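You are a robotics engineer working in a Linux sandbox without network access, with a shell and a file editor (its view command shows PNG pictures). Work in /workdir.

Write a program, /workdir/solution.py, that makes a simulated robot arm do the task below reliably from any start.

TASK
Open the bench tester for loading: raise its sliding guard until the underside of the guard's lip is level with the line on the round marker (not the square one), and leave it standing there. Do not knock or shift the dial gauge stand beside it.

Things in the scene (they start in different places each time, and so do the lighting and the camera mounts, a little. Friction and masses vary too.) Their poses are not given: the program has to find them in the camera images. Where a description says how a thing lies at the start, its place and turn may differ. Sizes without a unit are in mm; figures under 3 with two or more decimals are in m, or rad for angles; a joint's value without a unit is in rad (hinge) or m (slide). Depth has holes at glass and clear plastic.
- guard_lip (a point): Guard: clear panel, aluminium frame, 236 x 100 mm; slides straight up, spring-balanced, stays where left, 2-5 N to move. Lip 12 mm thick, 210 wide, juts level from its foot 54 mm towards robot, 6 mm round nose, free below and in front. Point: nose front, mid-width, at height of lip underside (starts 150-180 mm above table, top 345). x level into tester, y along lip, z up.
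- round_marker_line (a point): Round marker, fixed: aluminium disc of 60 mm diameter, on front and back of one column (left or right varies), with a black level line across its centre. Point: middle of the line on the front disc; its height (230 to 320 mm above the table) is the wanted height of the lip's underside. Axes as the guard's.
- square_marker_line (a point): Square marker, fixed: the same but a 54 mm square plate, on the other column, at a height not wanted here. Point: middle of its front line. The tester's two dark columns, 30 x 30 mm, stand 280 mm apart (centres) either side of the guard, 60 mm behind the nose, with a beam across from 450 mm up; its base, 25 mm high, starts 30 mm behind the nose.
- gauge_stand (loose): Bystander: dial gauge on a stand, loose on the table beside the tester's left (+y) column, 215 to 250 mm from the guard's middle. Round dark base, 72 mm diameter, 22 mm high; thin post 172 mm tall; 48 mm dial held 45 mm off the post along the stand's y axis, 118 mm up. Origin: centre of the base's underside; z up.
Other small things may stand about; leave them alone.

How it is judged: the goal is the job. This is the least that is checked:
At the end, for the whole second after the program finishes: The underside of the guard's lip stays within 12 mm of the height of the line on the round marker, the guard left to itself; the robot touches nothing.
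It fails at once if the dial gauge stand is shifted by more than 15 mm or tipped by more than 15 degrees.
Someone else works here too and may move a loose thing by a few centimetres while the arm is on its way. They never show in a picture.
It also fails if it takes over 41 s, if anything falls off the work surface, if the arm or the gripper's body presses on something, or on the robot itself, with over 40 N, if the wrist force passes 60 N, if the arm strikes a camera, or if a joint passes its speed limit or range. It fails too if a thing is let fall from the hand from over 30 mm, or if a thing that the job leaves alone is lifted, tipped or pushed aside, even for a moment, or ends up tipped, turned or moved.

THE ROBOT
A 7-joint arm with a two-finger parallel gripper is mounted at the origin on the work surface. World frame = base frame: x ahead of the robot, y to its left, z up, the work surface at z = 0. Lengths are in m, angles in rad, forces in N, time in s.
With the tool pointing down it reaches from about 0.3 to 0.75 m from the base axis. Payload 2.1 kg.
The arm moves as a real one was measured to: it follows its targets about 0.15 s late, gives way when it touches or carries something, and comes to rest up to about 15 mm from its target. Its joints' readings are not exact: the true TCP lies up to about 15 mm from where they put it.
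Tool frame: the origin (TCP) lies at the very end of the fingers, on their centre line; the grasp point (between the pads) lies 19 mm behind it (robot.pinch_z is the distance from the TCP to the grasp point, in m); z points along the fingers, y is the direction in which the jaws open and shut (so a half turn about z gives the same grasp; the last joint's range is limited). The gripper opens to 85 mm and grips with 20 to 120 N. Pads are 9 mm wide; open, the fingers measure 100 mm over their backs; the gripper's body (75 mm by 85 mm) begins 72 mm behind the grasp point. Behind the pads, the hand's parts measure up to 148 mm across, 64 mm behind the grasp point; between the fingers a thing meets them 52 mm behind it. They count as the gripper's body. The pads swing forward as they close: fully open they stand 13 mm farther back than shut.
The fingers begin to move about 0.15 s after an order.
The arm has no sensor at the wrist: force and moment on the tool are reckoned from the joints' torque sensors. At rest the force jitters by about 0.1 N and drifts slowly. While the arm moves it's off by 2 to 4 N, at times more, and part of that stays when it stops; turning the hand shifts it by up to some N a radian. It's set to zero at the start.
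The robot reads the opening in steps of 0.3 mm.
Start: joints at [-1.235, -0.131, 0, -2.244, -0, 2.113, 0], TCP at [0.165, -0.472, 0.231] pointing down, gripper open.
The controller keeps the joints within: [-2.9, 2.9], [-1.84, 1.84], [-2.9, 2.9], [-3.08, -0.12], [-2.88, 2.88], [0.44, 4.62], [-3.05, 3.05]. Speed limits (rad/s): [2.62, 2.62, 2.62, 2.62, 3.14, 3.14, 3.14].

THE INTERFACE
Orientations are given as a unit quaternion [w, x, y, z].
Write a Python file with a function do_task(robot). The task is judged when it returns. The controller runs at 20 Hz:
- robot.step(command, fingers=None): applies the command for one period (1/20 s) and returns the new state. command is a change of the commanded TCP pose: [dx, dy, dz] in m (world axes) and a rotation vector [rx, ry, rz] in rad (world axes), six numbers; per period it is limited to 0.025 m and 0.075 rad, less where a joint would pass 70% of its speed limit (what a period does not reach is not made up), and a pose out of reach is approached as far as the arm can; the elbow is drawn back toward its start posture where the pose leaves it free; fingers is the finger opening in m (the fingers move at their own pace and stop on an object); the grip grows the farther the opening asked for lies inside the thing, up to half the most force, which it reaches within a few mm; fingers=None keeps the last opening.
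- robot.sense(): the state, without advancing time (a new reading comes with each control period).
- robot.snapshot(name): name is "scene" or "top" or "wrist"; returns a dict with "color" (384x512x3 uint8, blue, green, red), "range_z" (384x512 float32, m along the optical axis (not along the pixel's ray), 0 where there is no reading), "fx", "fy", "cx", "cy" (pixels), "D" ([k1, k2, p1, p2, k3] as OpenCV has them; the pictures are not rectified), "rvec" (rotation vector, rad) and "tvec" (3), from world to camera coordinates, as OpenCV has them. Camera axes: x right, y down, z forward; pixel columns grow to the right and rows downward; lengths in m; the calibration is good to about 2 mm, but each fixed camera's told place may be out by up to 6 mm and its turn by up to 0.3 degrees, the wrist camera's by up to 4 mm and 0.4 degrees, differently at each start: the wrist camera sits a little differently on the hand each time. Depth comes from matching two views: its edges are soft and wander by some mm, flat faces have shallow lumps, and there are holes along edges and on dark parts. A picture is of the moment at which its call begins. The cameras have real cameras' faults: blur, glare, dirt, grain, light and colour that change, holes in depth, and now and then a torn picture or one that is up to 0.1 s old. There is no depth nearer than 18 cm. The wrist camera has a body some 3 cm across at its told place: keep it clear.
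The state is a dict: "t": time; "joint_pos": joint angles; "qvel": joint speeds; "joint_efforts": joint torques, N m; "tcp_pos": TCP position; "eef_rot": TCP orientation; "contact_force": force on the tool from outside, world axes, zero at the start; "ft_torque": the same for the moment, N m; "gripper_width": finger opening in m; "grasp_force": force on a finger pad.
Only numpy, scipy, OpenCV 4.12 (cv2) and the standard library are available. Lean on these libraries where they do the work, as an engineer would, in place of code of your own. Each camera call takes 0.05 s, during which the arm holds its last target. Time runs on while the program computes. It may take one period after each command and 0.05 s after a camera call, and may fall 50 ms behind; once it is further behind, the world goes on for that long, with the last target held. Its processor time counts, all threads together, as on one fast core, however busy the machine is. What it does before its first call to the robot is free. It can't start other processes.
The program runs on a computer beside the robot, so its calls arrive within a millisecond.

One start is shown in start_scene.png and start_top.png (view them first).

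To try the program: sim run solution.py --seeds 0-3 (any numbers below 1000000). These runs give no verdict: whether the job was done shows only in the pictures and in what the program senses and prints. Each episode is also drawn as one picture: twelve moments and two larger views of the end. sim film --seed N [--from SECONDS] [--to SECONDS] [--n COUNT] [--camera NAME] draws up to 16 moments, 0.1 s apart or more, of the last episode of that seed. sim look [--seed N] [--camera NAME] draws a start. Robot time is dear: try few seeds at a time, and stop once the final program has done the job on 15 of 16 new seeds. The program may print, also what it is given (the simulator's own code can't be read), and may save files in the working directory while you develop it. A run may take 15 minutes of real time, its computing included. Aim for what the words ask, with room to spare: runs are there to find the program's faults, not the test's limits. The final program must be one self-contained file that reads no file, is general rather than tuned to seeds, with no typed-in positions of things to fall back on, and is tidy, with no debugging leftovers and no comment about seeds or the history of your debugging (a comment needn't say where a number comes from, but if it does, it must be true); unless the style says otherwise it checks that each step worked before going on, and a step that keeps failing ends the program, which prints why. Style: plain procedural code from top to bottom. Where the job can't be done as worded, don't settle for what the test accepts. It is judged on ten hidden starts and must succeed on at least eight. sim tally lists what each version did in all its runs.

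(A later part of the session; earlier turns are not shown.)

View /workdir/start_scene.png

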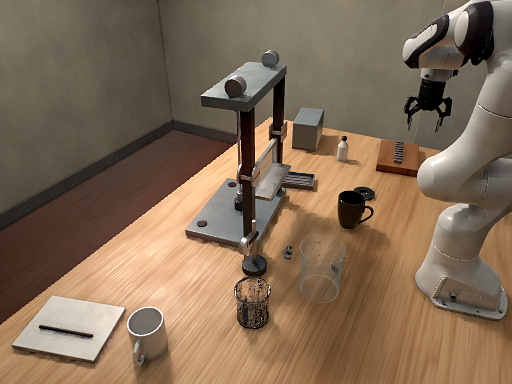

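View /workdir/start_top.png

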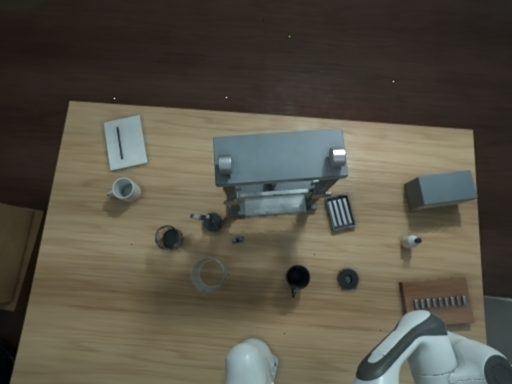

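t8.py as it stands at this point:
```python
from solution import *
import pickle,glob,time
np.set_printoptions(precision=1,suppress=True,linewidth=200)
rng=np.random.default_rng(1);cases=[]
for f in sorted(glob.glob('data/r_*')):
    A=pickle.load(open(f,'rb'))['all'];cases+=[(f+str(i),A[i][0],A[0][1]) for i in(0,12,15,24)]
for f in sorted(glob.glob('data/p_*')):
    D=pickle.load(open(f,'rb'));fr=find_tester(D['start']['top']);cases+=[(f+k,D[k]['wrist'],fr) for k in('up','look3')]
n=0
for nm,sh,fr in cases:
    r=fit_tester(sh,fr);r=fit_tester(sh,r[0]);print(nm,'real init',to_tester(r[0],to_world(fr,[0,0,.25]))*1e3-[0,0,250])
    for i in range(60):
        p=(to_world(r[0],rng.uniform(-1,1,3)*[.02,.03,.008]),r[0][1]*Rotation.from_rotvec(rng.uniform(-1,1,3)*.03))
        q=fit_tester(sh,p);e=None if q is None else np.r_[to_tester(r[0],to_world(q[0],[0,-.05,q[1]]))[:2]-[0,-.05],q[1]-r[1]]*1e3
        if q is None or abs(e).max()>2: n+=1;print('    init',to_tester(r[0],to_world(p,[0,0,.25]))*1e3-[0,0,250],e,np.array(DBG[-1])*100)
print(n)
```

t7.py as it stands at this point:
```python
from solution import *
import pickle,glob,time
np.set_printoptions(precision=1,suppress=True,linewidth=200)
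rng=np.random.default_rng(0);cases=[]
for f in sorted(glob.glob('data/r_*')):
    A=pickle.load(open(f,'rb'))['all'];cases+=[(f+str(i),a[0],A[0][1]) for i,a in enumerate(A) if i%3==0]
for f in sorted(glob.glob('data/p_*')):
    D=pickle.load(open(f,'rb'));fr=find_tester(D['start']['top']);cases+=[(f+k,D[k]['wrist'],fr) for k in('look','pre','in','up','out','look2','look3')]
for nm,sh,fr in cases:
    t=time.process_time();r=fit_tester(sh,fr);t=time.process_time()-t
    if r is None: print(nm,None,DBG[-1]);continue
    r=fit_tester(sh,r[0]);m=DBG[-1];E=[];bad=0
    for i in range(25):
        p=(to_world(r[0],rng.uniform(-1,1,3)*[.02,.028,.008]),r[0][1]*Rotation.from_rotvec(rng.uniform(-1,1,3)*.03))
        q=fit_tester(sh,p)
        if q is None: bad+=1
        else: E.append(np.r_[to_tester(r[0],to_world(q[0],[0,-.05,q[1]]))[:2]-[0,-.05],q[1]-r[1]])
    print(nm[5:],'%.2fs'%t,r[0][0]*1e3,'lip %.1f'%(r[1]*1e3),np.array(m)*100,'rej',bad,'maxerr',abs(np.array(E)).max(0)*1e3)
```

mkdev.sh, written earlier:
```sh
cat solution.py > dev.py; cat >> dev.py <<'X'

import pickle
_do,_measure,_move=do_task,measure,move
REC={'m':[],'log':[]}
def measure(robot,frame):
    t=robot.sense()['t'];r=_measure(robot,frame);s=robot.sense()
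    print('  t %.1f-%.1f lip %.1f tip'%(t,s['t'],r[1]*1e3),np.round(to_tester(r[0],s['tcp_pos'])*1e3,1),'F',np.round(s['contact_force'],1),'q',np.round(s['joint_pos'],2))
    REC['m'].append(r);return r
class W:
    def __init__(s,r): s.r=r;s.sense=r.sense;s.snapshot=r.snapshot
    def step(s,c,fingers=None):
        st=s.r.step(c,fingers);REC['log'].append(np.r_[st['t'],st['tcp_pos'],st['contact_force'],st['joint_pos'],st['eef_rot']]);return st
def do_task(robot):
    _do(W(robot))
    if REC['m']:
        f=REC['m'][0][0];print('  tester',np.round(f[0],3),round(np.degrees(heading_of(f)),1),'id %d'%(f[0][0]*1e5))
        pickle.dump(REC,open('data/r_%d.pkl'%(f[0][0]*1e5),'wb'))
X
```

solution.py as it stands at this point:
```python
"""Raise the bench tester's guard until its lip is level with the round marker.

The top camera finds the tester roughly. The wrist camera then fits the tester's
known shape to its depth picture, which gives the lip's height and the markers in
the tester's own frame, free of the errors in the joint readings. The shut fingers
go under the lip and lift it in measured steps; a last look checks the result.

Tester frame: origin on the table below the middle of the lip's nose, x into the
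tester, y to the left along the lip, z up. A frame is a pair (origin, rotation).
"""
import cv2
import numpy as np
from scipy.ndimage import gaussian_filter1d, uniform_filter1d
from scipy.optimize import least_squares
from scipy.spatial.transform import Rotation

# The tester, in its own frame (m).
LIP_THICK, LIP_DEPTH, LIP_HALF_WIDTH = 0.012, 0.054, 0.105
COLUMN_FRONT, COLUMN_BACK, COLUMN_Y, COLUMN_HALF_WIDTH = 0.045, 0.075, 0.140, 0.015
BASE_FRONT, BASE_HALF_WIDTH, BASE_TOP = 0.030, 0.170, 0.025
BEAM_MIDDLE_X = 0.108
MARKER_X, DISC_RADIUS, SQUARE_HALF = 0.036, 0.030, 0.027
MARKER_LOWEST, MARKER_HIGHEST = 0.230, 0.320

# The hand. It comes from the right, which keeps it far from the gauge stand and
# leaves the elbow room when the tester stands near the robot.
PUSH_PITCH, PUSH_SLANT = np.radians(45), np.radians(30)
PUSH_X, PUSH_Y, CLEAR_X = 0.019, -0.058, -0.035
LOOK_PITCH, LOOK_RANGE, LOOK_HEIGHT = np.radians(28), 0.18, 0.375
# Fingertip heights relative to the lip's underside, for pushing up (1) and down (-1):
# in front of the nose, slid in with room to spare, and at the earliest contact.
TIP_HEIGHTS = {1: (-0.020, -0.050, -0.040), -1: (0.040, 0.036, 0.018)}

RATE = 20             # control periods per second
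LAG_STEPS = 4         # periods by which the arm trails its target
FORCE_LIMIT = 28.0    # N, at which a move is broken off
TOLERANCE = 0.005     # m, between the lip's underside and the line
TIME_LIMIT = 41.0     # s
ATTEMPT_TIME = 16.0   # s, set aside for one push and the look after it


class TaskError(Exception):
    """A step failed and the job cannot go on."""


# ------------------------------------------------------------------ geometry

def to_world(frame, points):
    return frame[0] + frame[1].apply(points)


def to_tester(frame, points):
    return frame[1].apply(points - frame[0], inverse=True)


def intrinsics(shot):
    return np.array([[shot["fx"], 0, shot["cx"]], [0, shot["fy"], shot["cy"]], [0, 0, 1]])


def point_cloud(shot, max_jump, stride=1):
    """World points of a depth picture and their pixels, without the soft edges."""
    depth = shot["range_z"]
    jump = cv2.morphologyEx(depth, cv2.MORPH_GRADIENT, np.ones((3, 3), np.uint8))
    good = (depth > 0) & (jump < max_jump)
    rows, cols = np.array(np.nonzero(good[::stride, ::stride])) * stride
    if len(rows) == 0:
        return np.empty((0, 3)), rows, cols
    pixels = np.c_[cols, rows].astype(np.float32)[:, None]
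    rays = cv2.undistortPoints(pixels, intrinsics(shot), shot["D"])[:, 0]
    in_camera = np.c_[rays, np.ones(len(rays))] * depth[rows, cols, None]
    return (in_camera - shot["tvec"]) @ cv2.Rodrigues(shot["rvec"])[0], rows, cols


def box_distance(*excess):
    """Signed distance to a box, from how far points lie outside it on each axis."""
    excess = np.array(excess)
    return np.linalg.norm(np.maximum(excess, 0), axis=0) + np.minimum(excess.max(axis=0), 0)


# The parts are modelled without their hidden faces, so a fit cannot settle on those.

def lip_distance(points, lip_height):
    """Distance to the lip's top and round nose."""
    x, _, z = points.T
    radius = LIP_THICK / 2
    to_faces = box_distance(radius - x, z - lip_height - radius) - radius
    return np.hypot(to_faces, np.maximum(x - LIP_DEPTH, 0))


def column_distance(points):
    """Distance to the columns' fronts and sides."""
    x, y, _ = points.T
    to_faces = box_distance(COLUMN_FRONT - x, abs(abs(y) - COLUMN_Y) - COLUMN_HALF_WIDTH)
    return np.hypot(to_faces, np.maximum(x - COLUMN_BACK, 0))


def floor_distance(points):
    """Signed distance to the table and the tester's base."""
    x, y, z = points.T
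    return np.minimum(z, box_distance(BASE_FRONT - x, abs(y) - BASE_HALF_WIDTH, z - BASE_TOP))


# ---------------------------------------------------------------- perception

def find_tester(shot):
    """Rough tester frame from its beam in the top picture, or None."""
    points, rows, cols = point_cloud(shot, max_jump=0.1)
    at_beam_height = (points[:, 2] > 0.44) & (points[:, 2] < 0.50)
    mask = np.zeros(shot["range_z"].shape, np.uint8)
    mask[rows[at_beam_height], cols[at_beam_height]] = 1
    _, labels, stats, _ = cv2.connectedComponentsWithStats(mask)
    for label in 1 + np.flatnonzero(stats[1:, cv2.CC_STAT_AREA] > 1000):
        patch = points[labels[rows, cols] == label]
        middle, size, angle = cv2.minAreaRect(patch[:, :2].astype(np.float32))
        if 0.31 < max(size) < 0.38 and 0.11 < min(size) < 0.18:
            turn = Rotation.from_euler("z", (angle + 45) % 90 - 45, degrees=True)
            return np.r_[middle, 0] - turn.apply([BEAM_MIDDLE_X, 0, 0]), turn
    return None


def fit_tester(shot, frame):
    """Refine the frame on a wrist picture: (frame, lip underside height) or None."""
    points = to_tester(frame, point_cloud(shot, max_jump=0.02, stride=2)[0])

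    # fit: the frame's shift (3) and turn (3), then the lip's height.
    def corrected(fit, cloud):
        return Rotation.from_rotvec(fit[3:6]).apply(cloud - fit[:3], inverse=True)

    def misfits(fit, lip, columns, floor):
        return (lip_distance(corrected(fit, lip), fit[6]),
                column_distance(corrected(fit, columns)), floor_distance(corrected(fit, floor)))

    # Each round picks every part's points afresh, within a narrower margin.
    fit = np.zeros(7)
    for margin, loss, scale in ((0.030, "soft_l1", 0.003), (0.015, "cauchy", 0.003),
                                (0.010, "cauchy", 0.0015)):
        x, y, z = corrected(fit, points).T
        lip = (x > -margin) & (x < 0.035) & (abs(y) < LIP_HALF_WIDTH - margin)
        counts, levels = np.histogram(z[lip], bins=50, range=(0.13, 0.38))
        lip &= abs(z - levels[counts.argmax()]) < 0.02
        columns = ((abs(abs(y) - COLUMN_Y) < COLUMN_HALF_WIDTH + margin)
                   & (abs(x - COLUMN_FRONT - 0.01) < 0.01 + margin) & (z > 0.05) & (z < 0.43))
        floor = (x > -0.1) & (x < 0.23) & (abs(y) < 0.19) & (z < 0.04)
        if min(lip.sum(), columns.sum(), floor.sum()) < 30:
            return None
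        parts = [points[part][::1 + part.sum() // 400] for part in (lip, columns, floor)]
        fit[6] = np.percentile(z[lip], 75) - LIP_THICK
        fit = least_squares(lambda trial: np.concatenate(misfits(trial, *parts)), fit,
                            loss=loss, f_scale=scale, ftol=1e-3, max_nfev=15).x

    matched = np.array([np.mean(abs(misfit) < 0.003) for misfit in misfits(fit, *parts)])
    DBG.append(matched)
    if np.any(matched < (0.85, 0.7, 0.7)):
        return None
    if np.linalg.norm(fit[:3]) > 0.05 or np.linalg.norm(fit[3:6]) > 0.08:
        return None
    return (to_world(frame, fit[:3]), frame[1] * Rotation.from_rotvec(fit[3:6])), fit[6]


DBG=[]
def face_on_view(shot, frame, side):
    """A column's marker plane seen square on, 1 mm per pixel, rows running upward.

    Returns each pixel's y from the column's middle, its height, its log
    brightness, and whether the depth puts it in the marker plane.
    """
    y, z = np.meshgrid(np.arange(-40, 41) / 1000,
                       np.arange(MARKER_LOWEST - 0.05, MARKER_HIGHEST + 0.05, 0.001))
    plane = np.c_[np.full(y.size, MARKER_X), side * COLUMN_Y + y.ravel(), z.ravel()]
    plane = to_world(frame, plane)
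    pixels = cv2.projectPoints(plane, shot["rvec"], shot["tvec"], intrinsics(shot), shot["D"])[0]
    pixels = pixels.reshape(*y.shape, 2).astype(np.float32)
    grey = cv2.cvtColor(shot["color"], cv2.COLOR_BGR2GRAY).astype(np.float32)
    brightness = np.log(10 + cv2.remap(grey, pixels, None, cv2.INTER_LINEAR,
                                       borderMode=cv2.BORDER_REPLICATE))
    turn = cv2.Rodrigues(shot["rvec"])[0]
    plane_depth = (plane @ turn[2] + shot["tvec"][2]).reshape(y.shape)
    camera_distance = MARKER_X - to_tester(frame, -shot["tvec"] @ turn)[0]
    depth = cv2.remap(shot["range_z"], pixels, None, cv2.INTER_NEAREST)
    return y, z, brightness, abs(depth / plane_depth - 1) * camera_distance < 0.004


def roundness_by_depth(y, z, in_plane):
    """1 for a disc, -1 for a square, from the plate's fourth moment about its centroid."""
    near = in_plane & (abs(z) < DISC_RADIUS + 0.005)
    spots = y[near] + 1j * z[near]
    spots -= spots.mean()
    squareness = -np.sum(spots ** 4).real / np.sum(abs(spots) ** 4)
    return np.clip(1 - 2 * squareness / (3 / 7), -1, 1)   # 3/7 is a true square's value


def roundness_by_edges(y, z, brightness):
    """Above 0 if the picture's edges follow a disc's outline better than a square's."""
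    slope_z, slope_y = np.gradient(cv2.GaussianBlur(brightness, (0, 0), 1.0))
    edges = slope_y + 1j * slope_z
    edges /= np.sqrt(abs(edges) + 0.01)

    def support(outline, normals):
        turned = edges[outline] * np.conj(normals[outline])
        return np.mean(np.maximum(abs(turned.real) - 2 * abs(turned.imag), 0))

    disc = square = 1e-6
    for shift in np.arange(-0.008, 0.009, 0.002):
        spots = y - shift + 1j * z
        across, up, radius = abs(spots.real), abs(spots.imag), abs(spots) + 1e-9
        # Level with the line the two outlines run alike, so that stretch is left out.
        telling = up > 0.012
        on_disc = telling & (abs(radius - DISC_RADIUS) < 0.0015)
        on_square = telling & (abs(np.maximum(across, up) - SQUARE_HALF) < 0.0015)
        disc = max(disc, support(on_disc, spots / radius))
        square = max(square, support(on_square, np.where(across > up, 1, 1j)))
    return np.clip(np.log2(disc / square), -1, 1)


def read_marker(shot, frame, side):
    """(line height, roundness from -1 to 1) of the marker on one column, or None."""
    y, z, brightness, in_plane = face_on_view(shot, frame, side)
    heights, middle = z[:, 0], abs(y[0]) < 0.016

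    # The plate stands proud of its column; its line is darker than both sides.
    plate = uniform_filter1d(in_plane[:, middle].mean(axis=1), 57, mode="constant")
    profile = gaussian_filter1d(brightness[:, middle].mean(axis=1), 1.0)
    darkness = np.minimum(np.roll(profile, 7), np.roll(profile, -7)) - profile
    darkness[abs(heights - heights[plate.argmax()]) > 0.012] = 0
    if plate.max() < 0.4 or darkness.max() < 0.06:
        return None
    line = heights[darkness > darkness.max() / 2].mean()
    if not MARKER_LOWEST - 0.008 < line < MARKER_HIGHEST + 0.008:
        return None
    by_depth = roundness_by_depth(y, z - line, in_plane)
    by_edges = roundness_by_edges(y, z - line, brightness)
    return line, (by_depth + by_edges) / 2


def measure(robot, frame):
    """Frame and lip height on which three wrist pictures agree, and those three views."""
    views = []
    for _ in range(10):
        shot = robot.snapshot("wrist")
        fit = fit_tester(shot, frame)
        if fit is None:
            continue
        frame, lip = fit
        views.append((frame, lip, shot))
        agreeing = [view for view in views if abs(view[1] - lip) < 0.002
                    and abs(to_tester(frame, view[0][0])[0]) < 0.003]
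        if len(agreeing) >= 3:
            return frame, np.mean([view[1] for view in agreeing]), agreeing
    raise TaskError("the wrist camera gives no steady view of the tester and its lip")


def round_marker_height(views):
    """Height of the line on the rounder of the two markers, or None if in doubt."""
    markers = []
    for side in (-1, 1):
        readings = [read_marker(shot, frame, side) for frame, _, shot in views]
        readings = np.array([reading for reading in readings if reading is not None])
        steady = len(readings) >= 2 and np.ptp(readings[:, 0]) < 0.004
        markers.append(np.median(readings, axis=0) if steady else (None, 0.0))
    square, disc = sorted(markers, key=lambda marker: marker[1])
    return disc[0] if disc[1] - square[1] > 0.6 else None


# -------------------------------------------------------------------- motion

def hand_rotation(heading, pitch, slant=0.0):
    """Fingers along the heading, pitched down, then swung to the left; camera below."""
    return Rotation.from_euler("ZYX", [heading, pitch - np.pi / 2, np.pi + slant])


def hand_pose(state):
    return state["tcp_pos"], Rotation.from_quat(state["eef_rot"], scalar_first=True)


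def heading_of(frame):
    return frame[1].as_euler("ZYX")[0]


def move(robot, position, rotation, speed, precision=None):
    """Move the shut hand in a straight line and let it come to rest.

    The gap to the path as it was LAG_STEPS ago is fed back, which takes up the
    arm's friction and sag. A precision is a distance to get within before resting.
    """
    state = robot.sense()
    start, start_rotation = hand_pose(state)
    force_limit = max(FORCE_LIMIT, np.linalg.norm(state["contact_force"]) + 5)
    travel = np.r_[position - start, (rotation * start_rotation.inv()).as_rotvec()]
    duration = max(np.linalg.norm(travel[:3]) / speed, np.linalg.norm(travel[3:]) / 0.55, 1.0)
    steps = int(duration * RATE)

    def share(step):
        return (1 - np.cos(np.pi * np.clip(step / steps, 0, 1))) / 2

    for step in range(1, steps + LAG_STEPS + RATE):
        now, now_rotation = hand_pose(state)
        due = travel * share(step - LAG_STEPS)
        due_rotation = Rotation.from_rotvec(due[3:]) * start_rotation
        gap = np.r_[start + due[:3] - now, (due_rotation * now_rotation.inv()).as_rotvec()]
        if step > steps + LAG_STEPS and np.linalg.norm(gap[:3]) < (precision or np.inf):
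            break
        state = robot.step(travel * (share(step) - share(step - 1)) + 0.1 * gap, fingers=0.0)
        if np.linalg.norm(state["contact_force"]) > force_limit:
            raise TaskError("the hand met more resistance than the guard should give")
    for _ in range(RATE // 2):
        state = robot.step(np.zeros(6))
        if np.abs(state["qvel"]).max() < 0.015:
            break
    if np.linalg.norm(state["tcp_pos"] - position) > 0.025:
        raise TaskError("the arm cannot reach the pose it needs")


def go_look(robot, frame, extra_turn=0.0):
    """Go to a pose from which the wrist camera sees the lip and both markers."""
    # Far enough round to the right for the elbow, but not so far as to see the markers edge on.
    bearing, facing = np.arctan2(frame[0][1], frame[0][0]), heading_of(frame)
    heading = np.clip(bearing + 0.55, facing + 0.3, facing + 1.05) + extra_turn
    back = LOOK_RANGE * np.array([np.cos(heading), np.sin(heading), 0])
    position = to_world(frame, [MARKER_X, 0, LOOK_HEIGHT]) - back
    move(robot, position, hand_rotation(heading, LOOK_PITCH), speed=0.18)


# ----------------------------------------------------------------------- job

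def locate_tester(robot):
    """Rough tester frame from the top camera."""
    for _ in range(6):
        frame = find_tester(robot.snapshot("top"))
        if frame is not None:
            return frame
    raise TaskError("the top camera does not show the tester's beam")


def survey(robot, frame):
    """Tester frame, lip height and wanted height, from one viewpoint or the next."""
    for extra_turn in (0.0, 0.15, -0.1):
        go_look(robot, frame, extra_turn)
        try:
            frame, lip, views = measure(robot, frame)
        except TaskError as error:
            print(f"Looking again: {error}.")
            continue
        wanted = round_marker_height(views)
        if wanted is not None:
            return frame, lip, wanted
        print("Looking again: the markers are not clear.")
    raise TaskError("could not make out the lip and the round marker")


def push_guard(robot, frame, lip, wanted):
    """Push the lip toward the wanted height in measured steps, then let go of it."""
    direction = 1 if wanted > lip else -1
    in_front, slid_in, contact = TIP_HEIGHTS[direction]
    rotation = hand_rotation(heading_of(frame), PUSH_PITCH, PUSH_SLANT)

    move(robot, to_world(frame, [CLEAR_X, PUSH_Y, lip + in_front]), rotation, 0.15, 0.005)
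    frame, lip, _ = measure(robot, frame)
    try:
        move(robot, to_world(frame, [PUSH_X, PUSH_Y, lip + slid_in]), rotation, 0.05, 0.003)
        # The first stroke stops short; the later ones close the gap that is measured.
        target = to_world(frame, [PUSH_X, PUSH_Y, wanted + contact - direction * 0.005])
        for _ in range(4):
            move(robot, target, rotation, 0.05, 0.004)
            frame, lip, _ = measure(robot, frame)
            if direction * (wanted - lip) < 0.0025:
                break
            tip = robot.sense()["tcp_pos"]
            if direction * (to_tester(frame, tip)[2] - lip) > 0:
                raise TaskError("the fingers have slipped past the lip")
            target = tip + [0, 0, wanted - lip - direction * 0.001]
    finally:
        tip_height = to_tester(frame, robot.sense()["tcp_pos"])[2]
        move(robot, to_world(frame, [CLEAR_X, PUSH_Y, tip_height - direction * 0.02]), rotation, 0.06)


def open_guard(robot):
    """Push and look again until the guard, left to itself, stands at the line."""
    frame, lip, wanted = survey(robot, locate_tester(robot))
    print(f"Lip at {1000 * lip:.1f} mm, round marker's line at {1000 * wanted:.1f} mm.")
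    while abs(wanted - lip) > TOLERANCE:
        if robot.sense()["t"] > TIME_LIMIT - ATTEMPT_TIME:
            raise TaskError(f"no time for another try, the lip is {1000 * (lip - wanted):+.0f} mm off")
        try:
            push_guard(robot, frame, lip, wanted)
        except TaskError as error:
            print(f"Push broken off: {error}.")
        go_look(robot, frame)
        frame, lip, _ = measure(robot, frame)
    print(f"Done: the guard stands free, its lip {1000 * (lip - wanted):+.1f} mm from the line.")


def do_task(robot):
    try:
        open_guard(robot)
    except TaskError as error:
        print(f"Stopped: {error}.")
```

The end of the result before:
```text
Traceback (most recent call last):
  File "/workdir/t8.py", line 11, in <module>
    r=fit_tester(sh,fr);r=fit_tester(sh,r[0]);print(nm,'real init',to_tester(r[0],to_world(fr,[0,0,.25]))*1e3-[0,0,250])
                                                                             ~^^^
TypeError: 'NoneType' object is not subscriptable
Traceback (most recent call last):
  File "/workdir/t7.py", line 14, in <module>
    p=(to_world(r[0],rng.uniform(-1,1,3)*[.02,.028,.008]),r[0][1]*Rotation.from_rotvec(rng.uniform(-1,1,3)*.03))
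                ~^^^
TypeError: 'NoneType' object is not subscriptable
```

```bash
cd /workdir; sed -i 's/(0.010, "cauchy", 0.0015)/(0.006, "cauchy", 0.0015)/' solution.py
OMP_NUM_THREADS=1 python3 t8.py;OMP_NUM_THREADS=1 python3 t7.py
```

```text
data/r_54027.pkl0 real init [ 8.4 12.5 -1. ]
data/r_54027.pkl12 real init [ 9.3 12.5  1.4]
data/r_54027.pkl15 real init [10.6  3.9  0.5]
data/r_54027.pkl24 real init [ 9.  12.3 -1.2]
data/r_60955.pkl0 real init [-13.   16.1   3.9]
    init [-17.  -20.2  -8. ] None [93.5 59.6 85.8]
    init [-24.5 -24.5  -6.4] None [92.5 56.2 86.9]
    init [-21.9 -21.7   1.4] None [92.9 66.7 86.6]
data/r_60955.pkl12 real init [-12.6  16.    4.1]
    init [ 13.5 -26.6   0.1] [ -5.7 -26.9  -0.2] [92.3 74.1 88.8]
    init [ -2.7 -29.1   2.7] [ -5.7 -26.9  -0.1] [92.  70.3 88.8]
    init [  7.7 -32.4  -6.7] [ -5.8 -27.   -0.2] [92.  73.7 87.8]
    init [-11.3 -26.    6.7] [ -5.6 -27.3  -0.3] [92.5 73.3 88.3]
    init [ -9.4 -30.3   5.2] [ -5.7 -27.2  -0.3] [92.5 71.1 89.2]
data/r_60955.pkl15 real init [-4.3  7.5  2.7]
data/r_60955.pkl24 real init [-6.5 10.3  1.1]
data/p_531.pklup real init [-5.7  6.4 -3.9]
data/p_531.pkllook3 real init [-4.2  8.7  1. ]
data/p_632.pklup real init [-1.4  9.6 -4.4]
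    init [  9.5 -26.3   5.8] None [99.5 66.5 96.2]
data/p_632.pkllook3 real init [-0.7 13.1  1. ]
9
r_54027.pkl0 0.05s [541.5  14.2   1.4] lip 158.5 [99.7 97.3 91.5] rej 0 maxerr [0.1 0.3 0.2]
r_54027.pkl3 0.04s [541.6  14.7   1.4] lip 158.3 [99.4 96.5 90.8] rej 0 maxerr [0.1 0.3 0.2]
r_54027.pkl6 0.04s [541.5  14.9   1.6] lip 158.2 [99.4 96.9 91.3] rej 0 maxerr [0.1 0.4 0.1]
r_54027.pkl9 0.03s [541.5  14.3   1.2] lip 158.4 [98.8 96.7 90.9] rej 0 maxerr [0.1 0.6 0.2]
r_54027.pkl12 0.03s [539.8  14.2  -1. ] lip 158.2 [99.4 96.3 92.3] rej 0 maxerr [0.1 0.2 0.1]
r_54027.pkl15 0.06s [537.2  22.3  -0.3] lip 158.2 [99.1 96.7 97.5] rej 0 maxerr [0.1 0.5 0.2]
r_54027.pkl18 0.05s [541.5  17.7   1.7] lip 272.5 [98.9 98.1 96.2] rej 0 maxerr [0.1 0.1 0.1]
r_54027.pkl21 0.05s [542.   16.7   2.3] lip 293.6 [99.5 99.2 96.9] rej 0 maxerr [0.1 0.4 0. ]
r_54027.pkl24 0.05s [540.1  14.2   1.6] lip 293.6 [99.7 97.1 92. ] rej 0 maxerr [0.1 0.5 0.1]
r_60955.pkl0 0.05s [609.9 167.   -3.3] lip 173.8 [100.   96.9  88. ] rej 2 maxerr [ 6.  26.9  0.3]
r_60955.pkl3 0.05s [600.2 176.6  -2.3] lip 173.8 [99.6 96.5 97.2] rej 0 maxerr [0.1 0.1 0.1]
r_60955.pkl6 0.05s [600.1 176.5  -2.2] lip 173.5 [100.   95.5  97.2] rej 0 maxerr [0.1 0.2 0.1]
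r_60955.pkl9 0.05s [603.4 173.6  -0.7] lip 173.9 [100.   97.8  97.2] rej 0 maxerr [0.1 0.2 0.1]
r_60955.pkl12 0.02s [609.3 166.8  -3.5] lip 174.2 [98.9 96.1 89.5] rej 0 maxerr [ 5.7 26.5  0.1]
r_60955.pkl15 0.04s [600.1 176.4  -2.4] lip 174.0 [98.8 96.1 98.2] rej 0 maxerr [0.1 0.3 0.1]
r_60955.pkl18 0.03s [600.1 176.5  -2.3] lip 173.9 [98.8 96.5 96.7] rej 0 maxerr [0.1 0.1 0.2]
r_60955.pkl21 0.04s [600.1 176.7  -2.3] lip 173.8 [98.8 95.9 96. ] rej 0 maxerr [0.1 0.3 0.1]
r_60955.pkl24 0.04s [603.3 172.6  -0.6] lip 235.3 [98.7 98.9 97.7] rej 0 maxerr [0.2 0.3 0.1]
r_60955.pkl27 0.03s [604.8 172.    0.1] lip 260.6 [99.5 98.7 97.2] rej 0 maxerr [0.1 0.2 0.1]
r_60955.pkl30 0.03s [609.4 167.1  -3.5] lip 261.3 [100.   97.2  91.3] rej 0 maxerr [0.2 0.1 0.1]
p_531.pkllook 0.03s [527.7  41.    1. ] lip 164.3 [99.7 90.8 97.7] rej 0 maxerr [0.1 0.3 0.2]
p_531.pklpre 0.03s [523.7  47.6   1.1] lip 164.1 [99.2 97.3 97.7] rej 0 maxerr [0.1 0.4 0.1]
p_531.pklin 0.05s [524.2  47.    1.7] lip 162.3 [99.5 94.1 97.7] rej 0 maxerr [0.2 0.1 0.2]
p_531.pklup 0.04s [528.4  42.3   4.2] lip 285.7 [97.6 98.2 94.9] rej 0 maxerr [0.1 0.2 0.1]
p_531.pklout 0.03s [527.7  43.6   4.1] lip 285.7 [95.  97.5 97.4] rej 0 maxerr [0.1 0.4 0.2]
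p_531.pkllook2 0.04s [526.4  41.    0.8] lip 285.7 [100.   96.2  95.1] rej 0 maxerr [0.1 0.3 0.2]
p_531.pkllook3 0.03s [525.5  40.1  -0.7] lip 285.7 [99.6 95.2 92.5] rej 0 maxerr [0.1 0.2 0.2]
p_632.pkllook 0.04s [627.   34.1   1.2] lip 180.7 [99.7 92.5 95.6] rej 0 maxerr [0.1 0.2 0.1]
p_632.pklpre 0.04s [622.2  41.3   2.5] lip 180.2 [98.3 99.2 97.7] rej 0 maxerr [0.1 0.1 0.2]
p_632.pklin 0.03s [623.3  40.7   3.2] lip 180.2 [98.5 97.6 97.2] rej 0 maxerr [0.1 0.2 0.1]
p_632.pklup 0.04s [626.6  35.7   4.9] lip 287.6 [98.7 97.2 96.4] rej 2 maxerr [0.1 0.1 0.1]
p_632.pklout 0.05s [625.6  37.4   4.6] lip 287.1 [97.2 98.9 97.5] rej 1 maxerr [0.  0.1 0.2]
p_632.pkllook2 0.03s [626.8  34.5   1.3] lip 288.0 [98.3 95.6 95.9] rej 0 maxerr [0.2 0.2 0.1]
p_632.pkllook3 0.05s [624.1  32.8  -0.5] lip 287.8 [100.   95.5  93.7] rej 0 maxerr [0.1 0.3 0.1]
```

```bash
cd /workdir; python3 - <<'E'
s=open('solution.py').read()
def rep(a,b):
    global s
    assert a in s,a
    s=s.replace(a,b)
rep("    DBG.append(matched)\n","");rep("DBG=[]\n","");rep("(0.85, 0.7, 0.7)","(0.85, 0.8, 0.7)")
rep("""        move(robot, to_world(frame, [CLEAR_X, PUSH_Y, tip_height - direction * 0.02]), rotation, 0.06)
""","""        clear = to_world(frame, [CLEAR_X, PUSH_Y, tip_height - direction * 0.02])
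        move(robot, clear, rotation, 0.06)
""")
open('solution.py','w').write(s)
E
grep -n DBG solution.py; sed -n 68,165p solution.py; sim run solution.py --seeds 2002,2007,112
```

```text
    pixels = np.c_[cols, rows].astype(np.float32)[:, None]
    rays = cv2.undistortPoints(pixels, intrinsics(shot), shot["D"])[:, 0]
    in_camera = np.c_[rays, np.ones(len(rays))] * depth[rows, cols, None]
    return (in_camera - shot["tvec"]) @ cv2.Rodrigues(shot["rvec"])[0], rows, cols


def box_distance(*excess):
    """Signed distance to a box, from how far points lie outside it on each axis."""
    excess = np.array(excess)
    return np.linalg.norm(np.maximum(excess, 0), axis=0) + np.minimum(excess.max(axis=0), 0)


# The parts are modelled without their hidden faces, so a fit cannot settle on those.

def lip_distance(points, lip_height):
    """Distance to the lip's top and round nose."""
    x, _, z = points.T
    radius = LIP_THICK / 2
    to_faces = box_distance(radius - x, z - lip_height - radius) - radius
    return np.hypot(to_faces, np.maximum(x - LIP_DEPTH, 0))


def column_distance(points):
    """Distance to the columns' fronts and sides."""
    x, y, _ = points.T
    to_faces = box_distance(COLUMN_FRONT - x, abs(abs(y) - COLUMN_Y) - COLUMN_HALF_WIDTH)
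    return np.hypot(to_faces, np.maximum(x - COLUMN_BACK, 0))


def floor_distance(points):
    """Signed distance to the table and the tester's base."""
    x, y, z = points.T
    return np.minimum(z, box_distance(BASE_FRONT - x, abs(y) - BASE_HALF_WIDTH, z - BASE_TOP))


# ---------------------------------------------------------------- perception

def find_tester(shot):
    """Rough tester frame from its beam in the top picture, or None."""
    points, rows, cols = point_cloud(shot, max_jump=0.1)
    at_beam_height = (points[:, 2] > 0.44) & (points[:, 2] < 0.50)
    mask = np.zeros(shot["range_z"].shape, np.uint8)
    mask[rows[at_beam_height], cols[at_beam_height]] = 1
    _, labels, stats, _ = cv2.connectedComponentsWithStats(mask)
    for label in 1 + np.flatnonzero(stats[1:, cv2.CC_STAT_AREA] > 1000):
        patch = points[labels[rows, cols] == label]
        middle, size, angle = cv2.minAreaRect(patch[:, :2].astype(np.float32))
        if 0.31 < max(size) < 0.38 and 0.11 < min(size) < 0.18:
            turn = Rotation.from_euler("z", (angle + 45) % 90 - 45, degrees=True)
            return np.r_[middle, 0] - turn.apply([BEAM_MIDDLE_X, 0, 0]), turn
    return None


def fit_tester(shot, frame):
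    """Refine the frame on a wrist picture: (frame, lip underside height) or None."""
    points = to_tester(frame, point_cloud(shot, max_jump=0.02, stride=2)[0])

    # fit: the frame's shift (3) and turn (3), then the lip's height.
    def corrected(fit, cloud):
        return Rotation.from_rotvec(fit[3:6]).apply(cloud - fit[:3], inverse=True)

    def misfits(fit, lip, columns, floor):
        return (lip_distance(corrected(fit, lip), fit[6]),
                column_distance(corrected(fit, columns)), floor_distance(corrected(fit, floor)))

    # Each round picks every part's points afresh, within a narrower margin.
    fit = np.zeros(7)
    for margin, loss, scale in ((0.030, "soft_l1", 0.003), (0.015, "cauchy", 0.003),
                                (0.006, "cauchy", 0.0015)):
        x, y, z = corrected(fit, points).T
        lip = (x > -margin) & (x < 0.035) & (abs(y) < LIP_HALF_WIDTH - margin)
        counts, levels = np.histogram(z[lip], bins=50, range=(0.13, 0.38))
        lip &= abs(z - levels[counts.argmax()]) < 0.02
        columns = ((abs(abs(y) - COLUMN_Y) < COLUMN_HALF_WIDTH + margin)
                   & (abs(x - COLUMN_FRONT - 0.01) < 0.01 + margin) & (z > 0.05) & (z < 0.43))
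        floor = (x > -0.1) & (x < 0.23) & (abs(y) < 0.19) & (z < 0.04)
        if min(lip.sum(), columns.sum(), floor.sum()) < 30:
            return None
        parts = [points[part][::1 + part.sum() // 400] for part in (lip, columns, floor)]
        fit[6] = np.percentile(z[lip], 75) - LIP_THICK
        fit = least_squares(lambda trial: np.concatenate(misfits(trial, *parts)), fit,
                            loss=loss, f_scale=scale, ftol=1e-3, max_nfev=15).x

    matched = np.array([np.mean(abs(misfit) < 0.003) for misfit in misfits(fit, *parts)])
    if np.any(matched < (0.85, 0.8, 0.7)):
        return None
    if np.linalg.norm(fit[:3]) > 0.05 or np.linalg.norm(fit[3:6]) > 0.08:
        return None
    return (to_world(frame, fit[:3]), frame[1] * Rotation.from_rotvec(fit[3:6])), fit[6]


def face_on_view(shot, frame, side):
    """A column's marker plane seen square on, 1 mm per pixel, rows running upward.

    Returns each pixel's y from the column's middle, its height, its log
    brightness, and whether the depth puts it in the marker plane.
    """
    y, z = np.meshgrid(np.arange(-40, 41) / 1000,
seed 2002: ran (19.85 s)
  peaks (forces smoothed over 0.04 s; joint_speed as a share of its limit): {'wrist_N': 4.18, 'joint_speed': 0.44}
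  printed:
    Lip at 173.6 mm, round marker's line at 259.5 mm.
    Done: the guard stands free, its lip +0.5 mm from the line.
seed 2007: ran (20.0 s)
  peaks (forces smoothed over 0.04 s; joint_speed as a share of its limit): {'wrist_N': 3.01, 'joint_speed': 0.39}
  printed:
    Lip at 158.5 mm, round marker's line at 294.5 mm.
    Done: the guard stands free, its lip -1.0 mm from the line.
seed 112: ran (19.35 s)
  peaks (forces smoothed over 0.04 s; joint_speed as a share of its limit): {'wrist_N': 4.99, 'joint_speed': 0.71}
  printed:
    Lip at 163.5 mm, round marker's line at 302.5 mm.
    Done: the guard stands free, its lip +1.1 mm from the line.
seed 112 drawn, picture: /workdir/pics/film_28_112.png
seed 2002 drawn, picture: /workdir/pics/film_28_2002.png
seed 2007 drawn, picture: /workdir/pics/film_28_2007.png
3 run
```

```bash
cd /workdir; sim run solution.py --seeds 5000-5007 | grep -v drawn
```

```text
seed 5000: ran (18.9 s)
  peaks (forces smoothed over 0.04 s; joint_speed as a share of its limit): {'wrist_N': 3.45, 'joint_speed': 0.36}
  printed:
    Lip at 160.5 mm, round marker's line at 292.5 mm.
    Done: the guard stands free, its lip -0.7 mm from the line.
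seed 5001: ran (19.4 s)
  peaks (forces smoothed over 0.04 s; joint_speed as a share of its limit): {'wrist_N': 3.82, 'joint_speed': 0.26}
  printed:
    Lip at 176.7 mm, round marker's line at 299.5 mm.
    Done: the guard stands free, its lip -1.2 mm from the line.
seed 5002: ran (18.6 s)
  peaks (forces smoothed over 0.04 s; joint_speed as a share of its limit): {'wrist_N': 4.07, 'joint_speed': 0.35}
  printed:
    Lip at 154.9 mm, round marker's line at 262.0 mm.
    Done: the guard stands free, its lip +0.5 mm from the line.
seed 5003: ran (19.4 s)
  peaks (forces smoothed over 0.04 s; joint_speed as a share of its limit): {'wrist_N': 4.47, 'joint_speed': 0.3}
  printed:
    Lip at 165.6 mm, round marker's line at 294.5 mm.
    Done: the guard stands free, its lip -2.0 mm from the line.
seed 5004: ran (19.0 s)
  peaks (forces smoothed over 0.04 s; joint_speed as a share of its limit): {'wrist_N': 4.82, 'joint_speed': 0.39}
  printed:
    Lip at 155.5 mm, round marker's line at 263.0 mm.
    Done: the guard stands free, its lip -2.4 mm from the line.
seed 5005: ran (21.46 s, 0.06 s of it while the program computed)
  peaks (forces smoothed over 0.04 s; joint_speed as a share of its limit): {'wrist_N': 4.97, 'joint_speed': 0.37}
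  printed:
    Lip at 166.3 mm, round marker's line at 281.5 mm.
    Done: the guard stands free, its lip -1.5 mm from the line.
seed 5006: ran (18.55 s)
  peaks (forces smoothed over 0.04 s; joint_speed as a share of its limit): {'wrist_N': 4.92, 'joint_speed': 0.32}
  printed:
    Lip at 165.1 mm, round marker's line at 269.5 mm.
    Done: the guard stands free, its lip -0.2 mm from the line.
seed 5007: ran (17.8 s)
  peaks (forces smoothed over 0.04 s; joint_speed as a share of its limit): {'wrist_N': 5.22, 'joint_speed': 0.39}
  printed:
    Lip at 179.4 mm, round marker's line at 305.5 mm.
    Done: the guard stands free, its lip -1.6 mm from the line.
8 run
```

```bash
cd /workdir; sim run solution.py --seeds 5008-5015 | grep -v drawn
python3 - <<'E'
import cv2,glob,numpy as np
w=[];t=[]
for s in range(5000,5016):
    im=cv2.imread(glob.glob('pics/film_*_%d.png'%s)[0]);a=im[675:,:600][::-1,::-1][60:].copy();cv2.putText(a,str(s),(5,380),0,.9,(0,0,255),2);w.append(cv2.resize(a,(500,325)))
    b=np.hstack([im[:225,:240],im[450:675,900:1140]]);b=b.copy();cv2.putText(b,str(s),(5,215),0,.7,(0,0,255),2);t.append(b)
for n,l in(('a',w),('b',t)): cv2.imwrite(n+'.png',np.vstack([np.hstack(l[i:i+4]) for i in range(0,16,4)]))
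E
sim tally
```

View /workdir/a.png

View /workdir/b.png

```text
seed 5008: ran (20.45 s)
  peaks (forces smoothed over 0.04 s; joint_speed as a share of its limit): {'wrist_N': 4.54, 'joint_speed': 0.38}
  printed:
    Lip at 151.6 mm, round marker's line at 309.5 mm.
    Done: the guard stands free, its lip +0.5 mm from the line.
seed 5009: ran (17.4 s)
  peaks (forces smoothed over 0.04 s; joint_speed as a share of its limit): {'wrist_N': 3.15, 'joint_speed': 0.38}
  printed:
    Lip at 179.6 mm, round marker's line at 230.5 mm.
    Done: the guard stands free, its lip -1.5 mm from the line.
seed 5010: ran (21.06 s, 0.06 s of it while the program computed)
  peaks (forces smoothed over 0.04 s; joint_speed as a share of its limit): {'wrist_N': 3.36, 'joint_speed': 0.34}
  printed:
    Lip at 165.1 mm, round marker's line at 296.5 mm.
    Done: the guard stands free, its lip -2.0 mm from the line.
seed 5011: ran (18.2 s)
  peaks (forces smoothed over 0.04 s; joint_speed as a share of its limit): {'wrist_N': 4.26, 'joint_speed': 0.35}
  printed:
    Lip at 167.6 mm, round marker's line at 248.5 mm.
    Done: the guard stands free, its lip -0.6 mm from the line.
seed 5012: ran (19.45 s)
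  peaks (forces smoothed over 0.04 s; joint_speed as a share of its limit): {'wrist_N': 5.06, 'joint_speed': 0.31}
  printed:
    Lip at 161.1 mm, round marker's line at 281.5 mm.
    Done: the guard stands free, its lip -0.2 mm from the line.
seed 5013: ran (18.9 s)
  peaks (forces smoothed over 0.04 s; joint_speed as a share of its limit): {'wrist_N': 3.17, 'joint_speed': 0.32}
  printed:
    Lip at 172.9 mm, round marker's line at 286.5 mm.
    Done: the guard stands free, its lip -2.1 mm from the line.
seed 5014: ran (19.25 s)
  peaks (forces smoothed over 0.04 s; joint_speed as a share of its limit): {'wrist_N': 4.19, 'joint_speed': 0.41}
  printed:
    Lip at 169.2 mm, round marker's line at 283.5 mm.
    Done: the guard stands free, its lip -2.3 mm from the line.
seed 5015: ran (19.05 s)
  peaks (forces smoothed over 0.04 s; joint_speed as a share of its limit): {'wrist_N': 6.1, 'joint_speed': 0.41}
  printed:
    Lip at 162.7 mm, round marker's line at 313.5 mm.
    Done: the guard stands free, its lip -0.7 mm from the line.
8 run
version 1, grab.py: 4 runs, on seeds 0-3; peak wrist force 0 N, highest fall 0 mm, largest shift of a thing to be left alone 0 mm
version 2, probe.py: 2 runs, on seeds 0,2; peak wrist force 10 N, highest fall 0 mm, largest shift of a thing to be left alone 0 mm
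version 3, dev.py: 4 runs, on seeds 0-3; peak wrist force 7 N, highest fall 0 mm, largest shift of a thing to be left alone 0 mm
version 4, dev_over.py: 1 runs, on seeds 1; peak wrist force 5 N, highest fall 0 mm, largest shift of a thing to be left alone 0 mm
version 5, dev.py: 4 runs, on seeds 112,114,126-127; peak wrist force 5 N, highest fall 0 mm, largest shift of a thing to be left alone 0 mm
version 6, solution.py: 8 runs, on seeds 2000-2007; peak wrist force 7 N, highest fall 0 mm, largest shift of a thing to be left alone 0 mm
version 7, dev.py: 2 runs, on seeds 2002,2007; peak wrist force 4 N, highest fall 0 mm, largest shift of a thing to be left alone 0 mm
version 8, solution.py as it stands: 19 runs, on seeds 112,2002,2007,5000-5015; peak wrist force 6 N, highest fall 0 mm, largest shift of a thing to be left alone 0 mm
```

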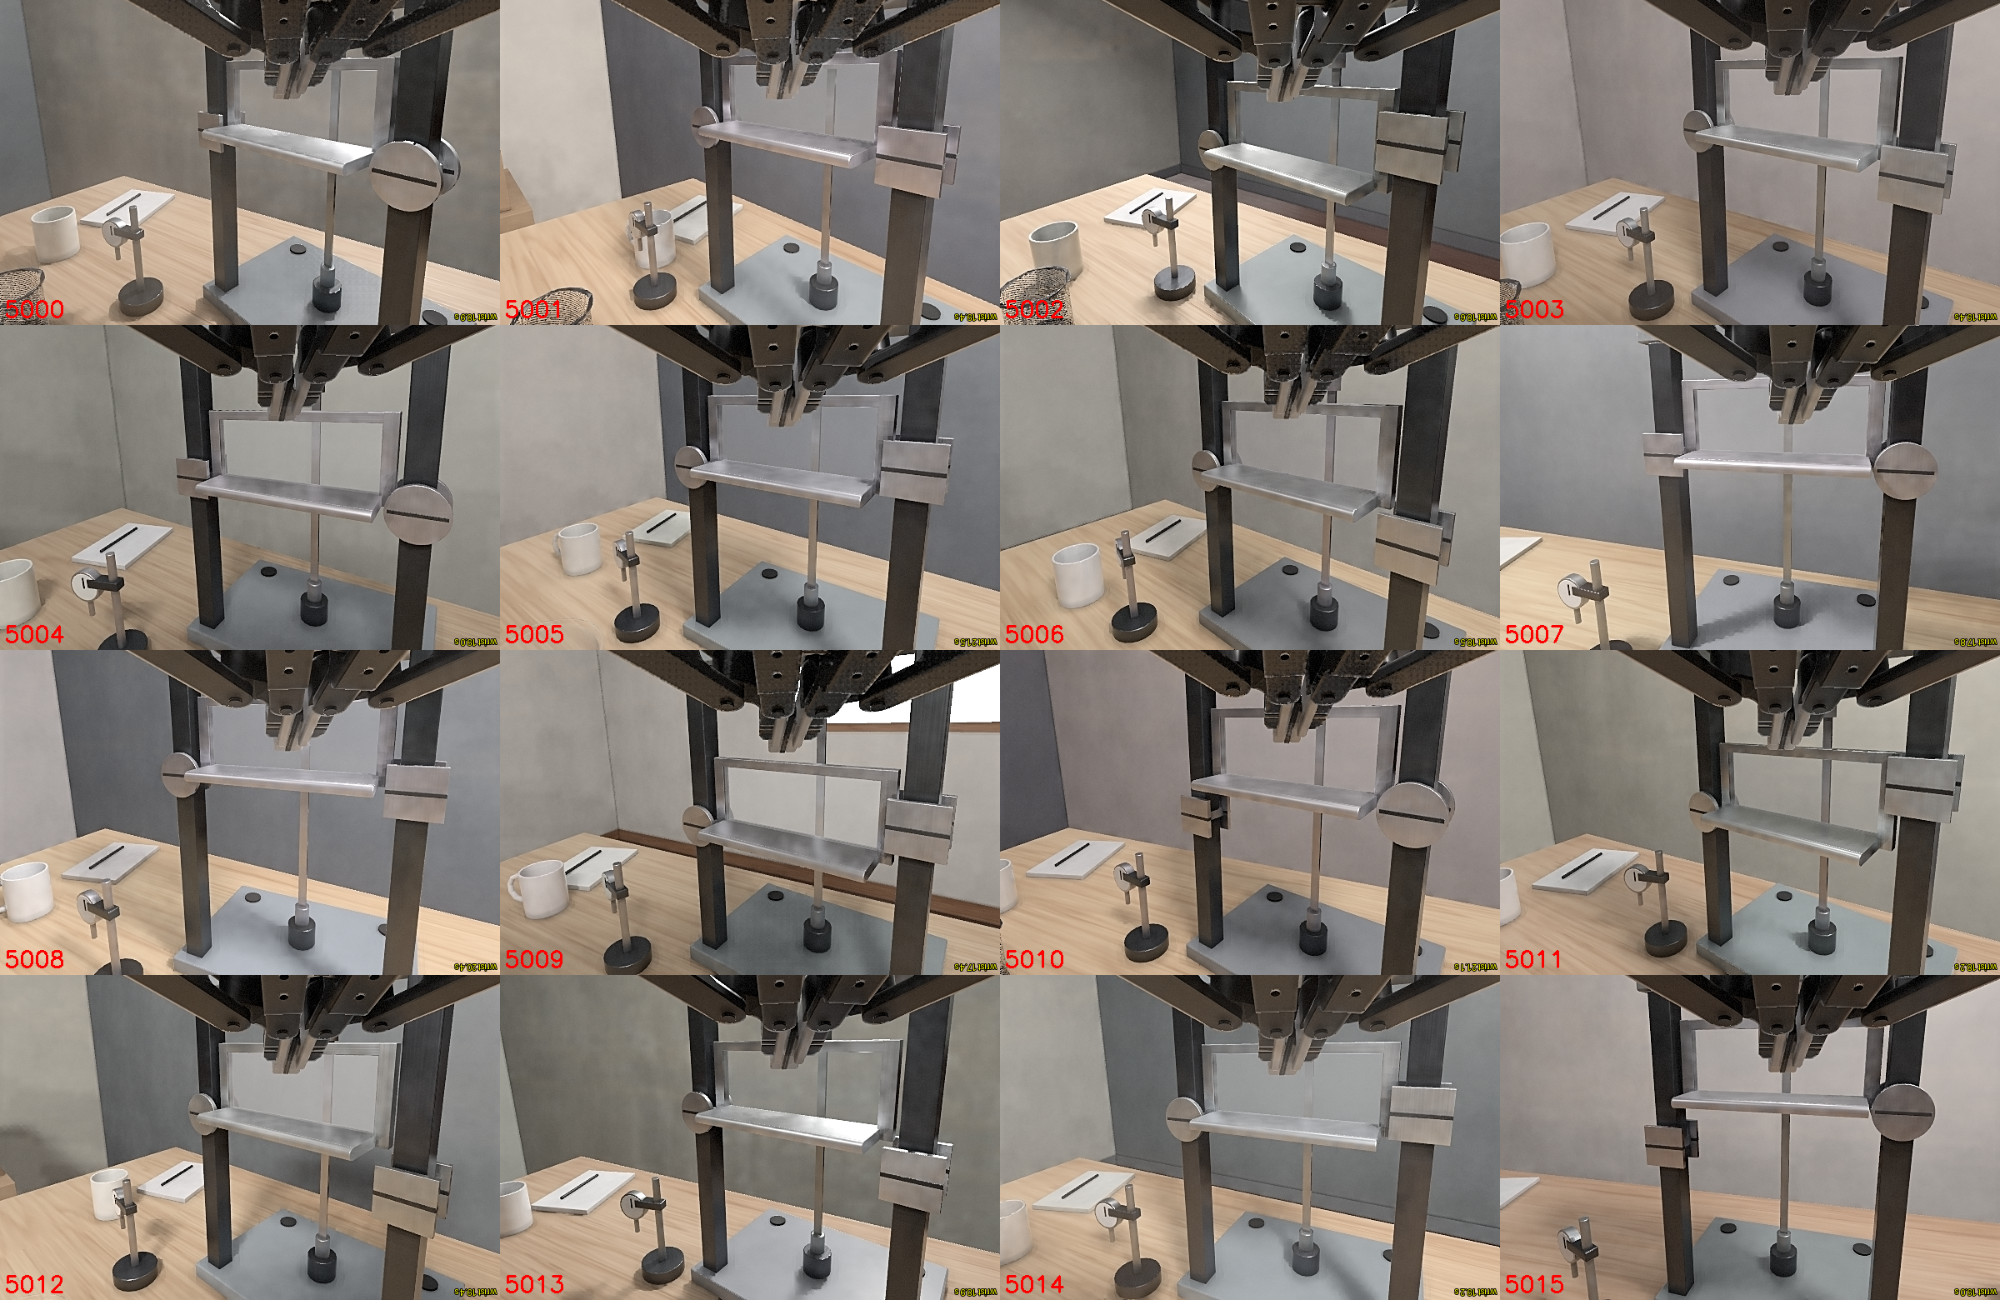

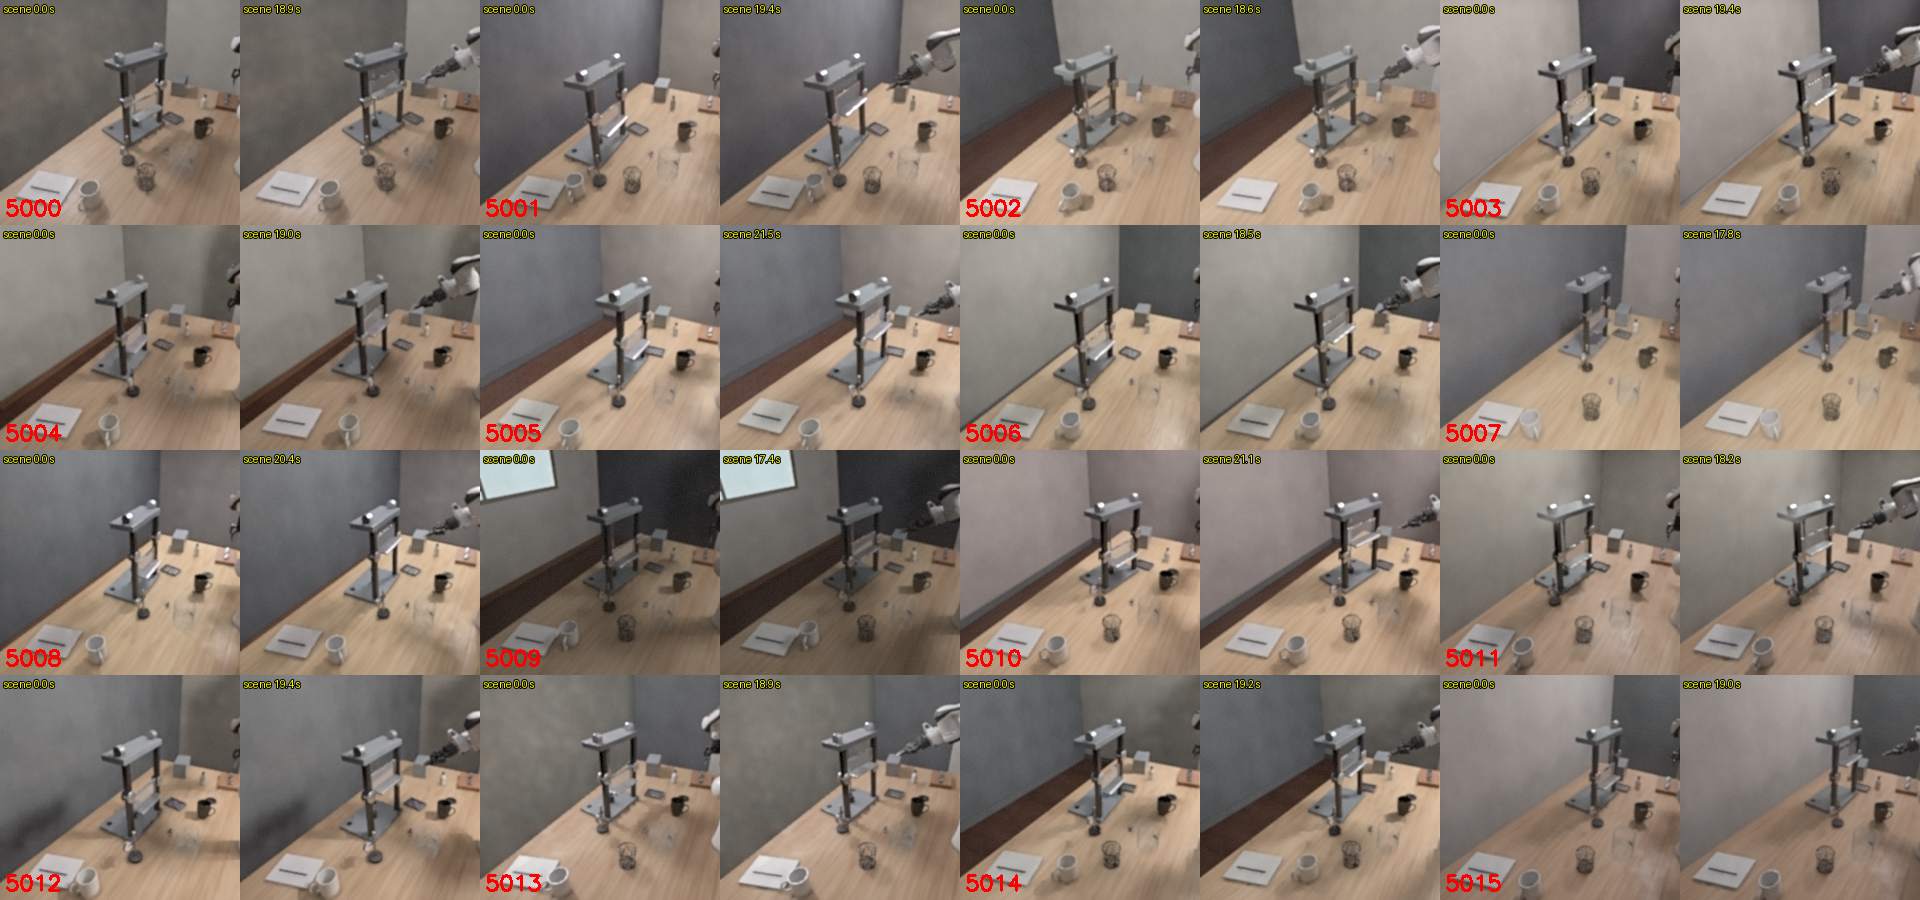

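```bash
cd /workdir; rm -rf data __pycache__ a.png b.png dev.py dev_over.py old.py mkdev.sh grab.py probe.py geo.py kin.py ik.py ik2.py viz.py v[234].py t[1-9].py; ls
```

```text
pics
solution.py
start_scene.png
start_top.png
```

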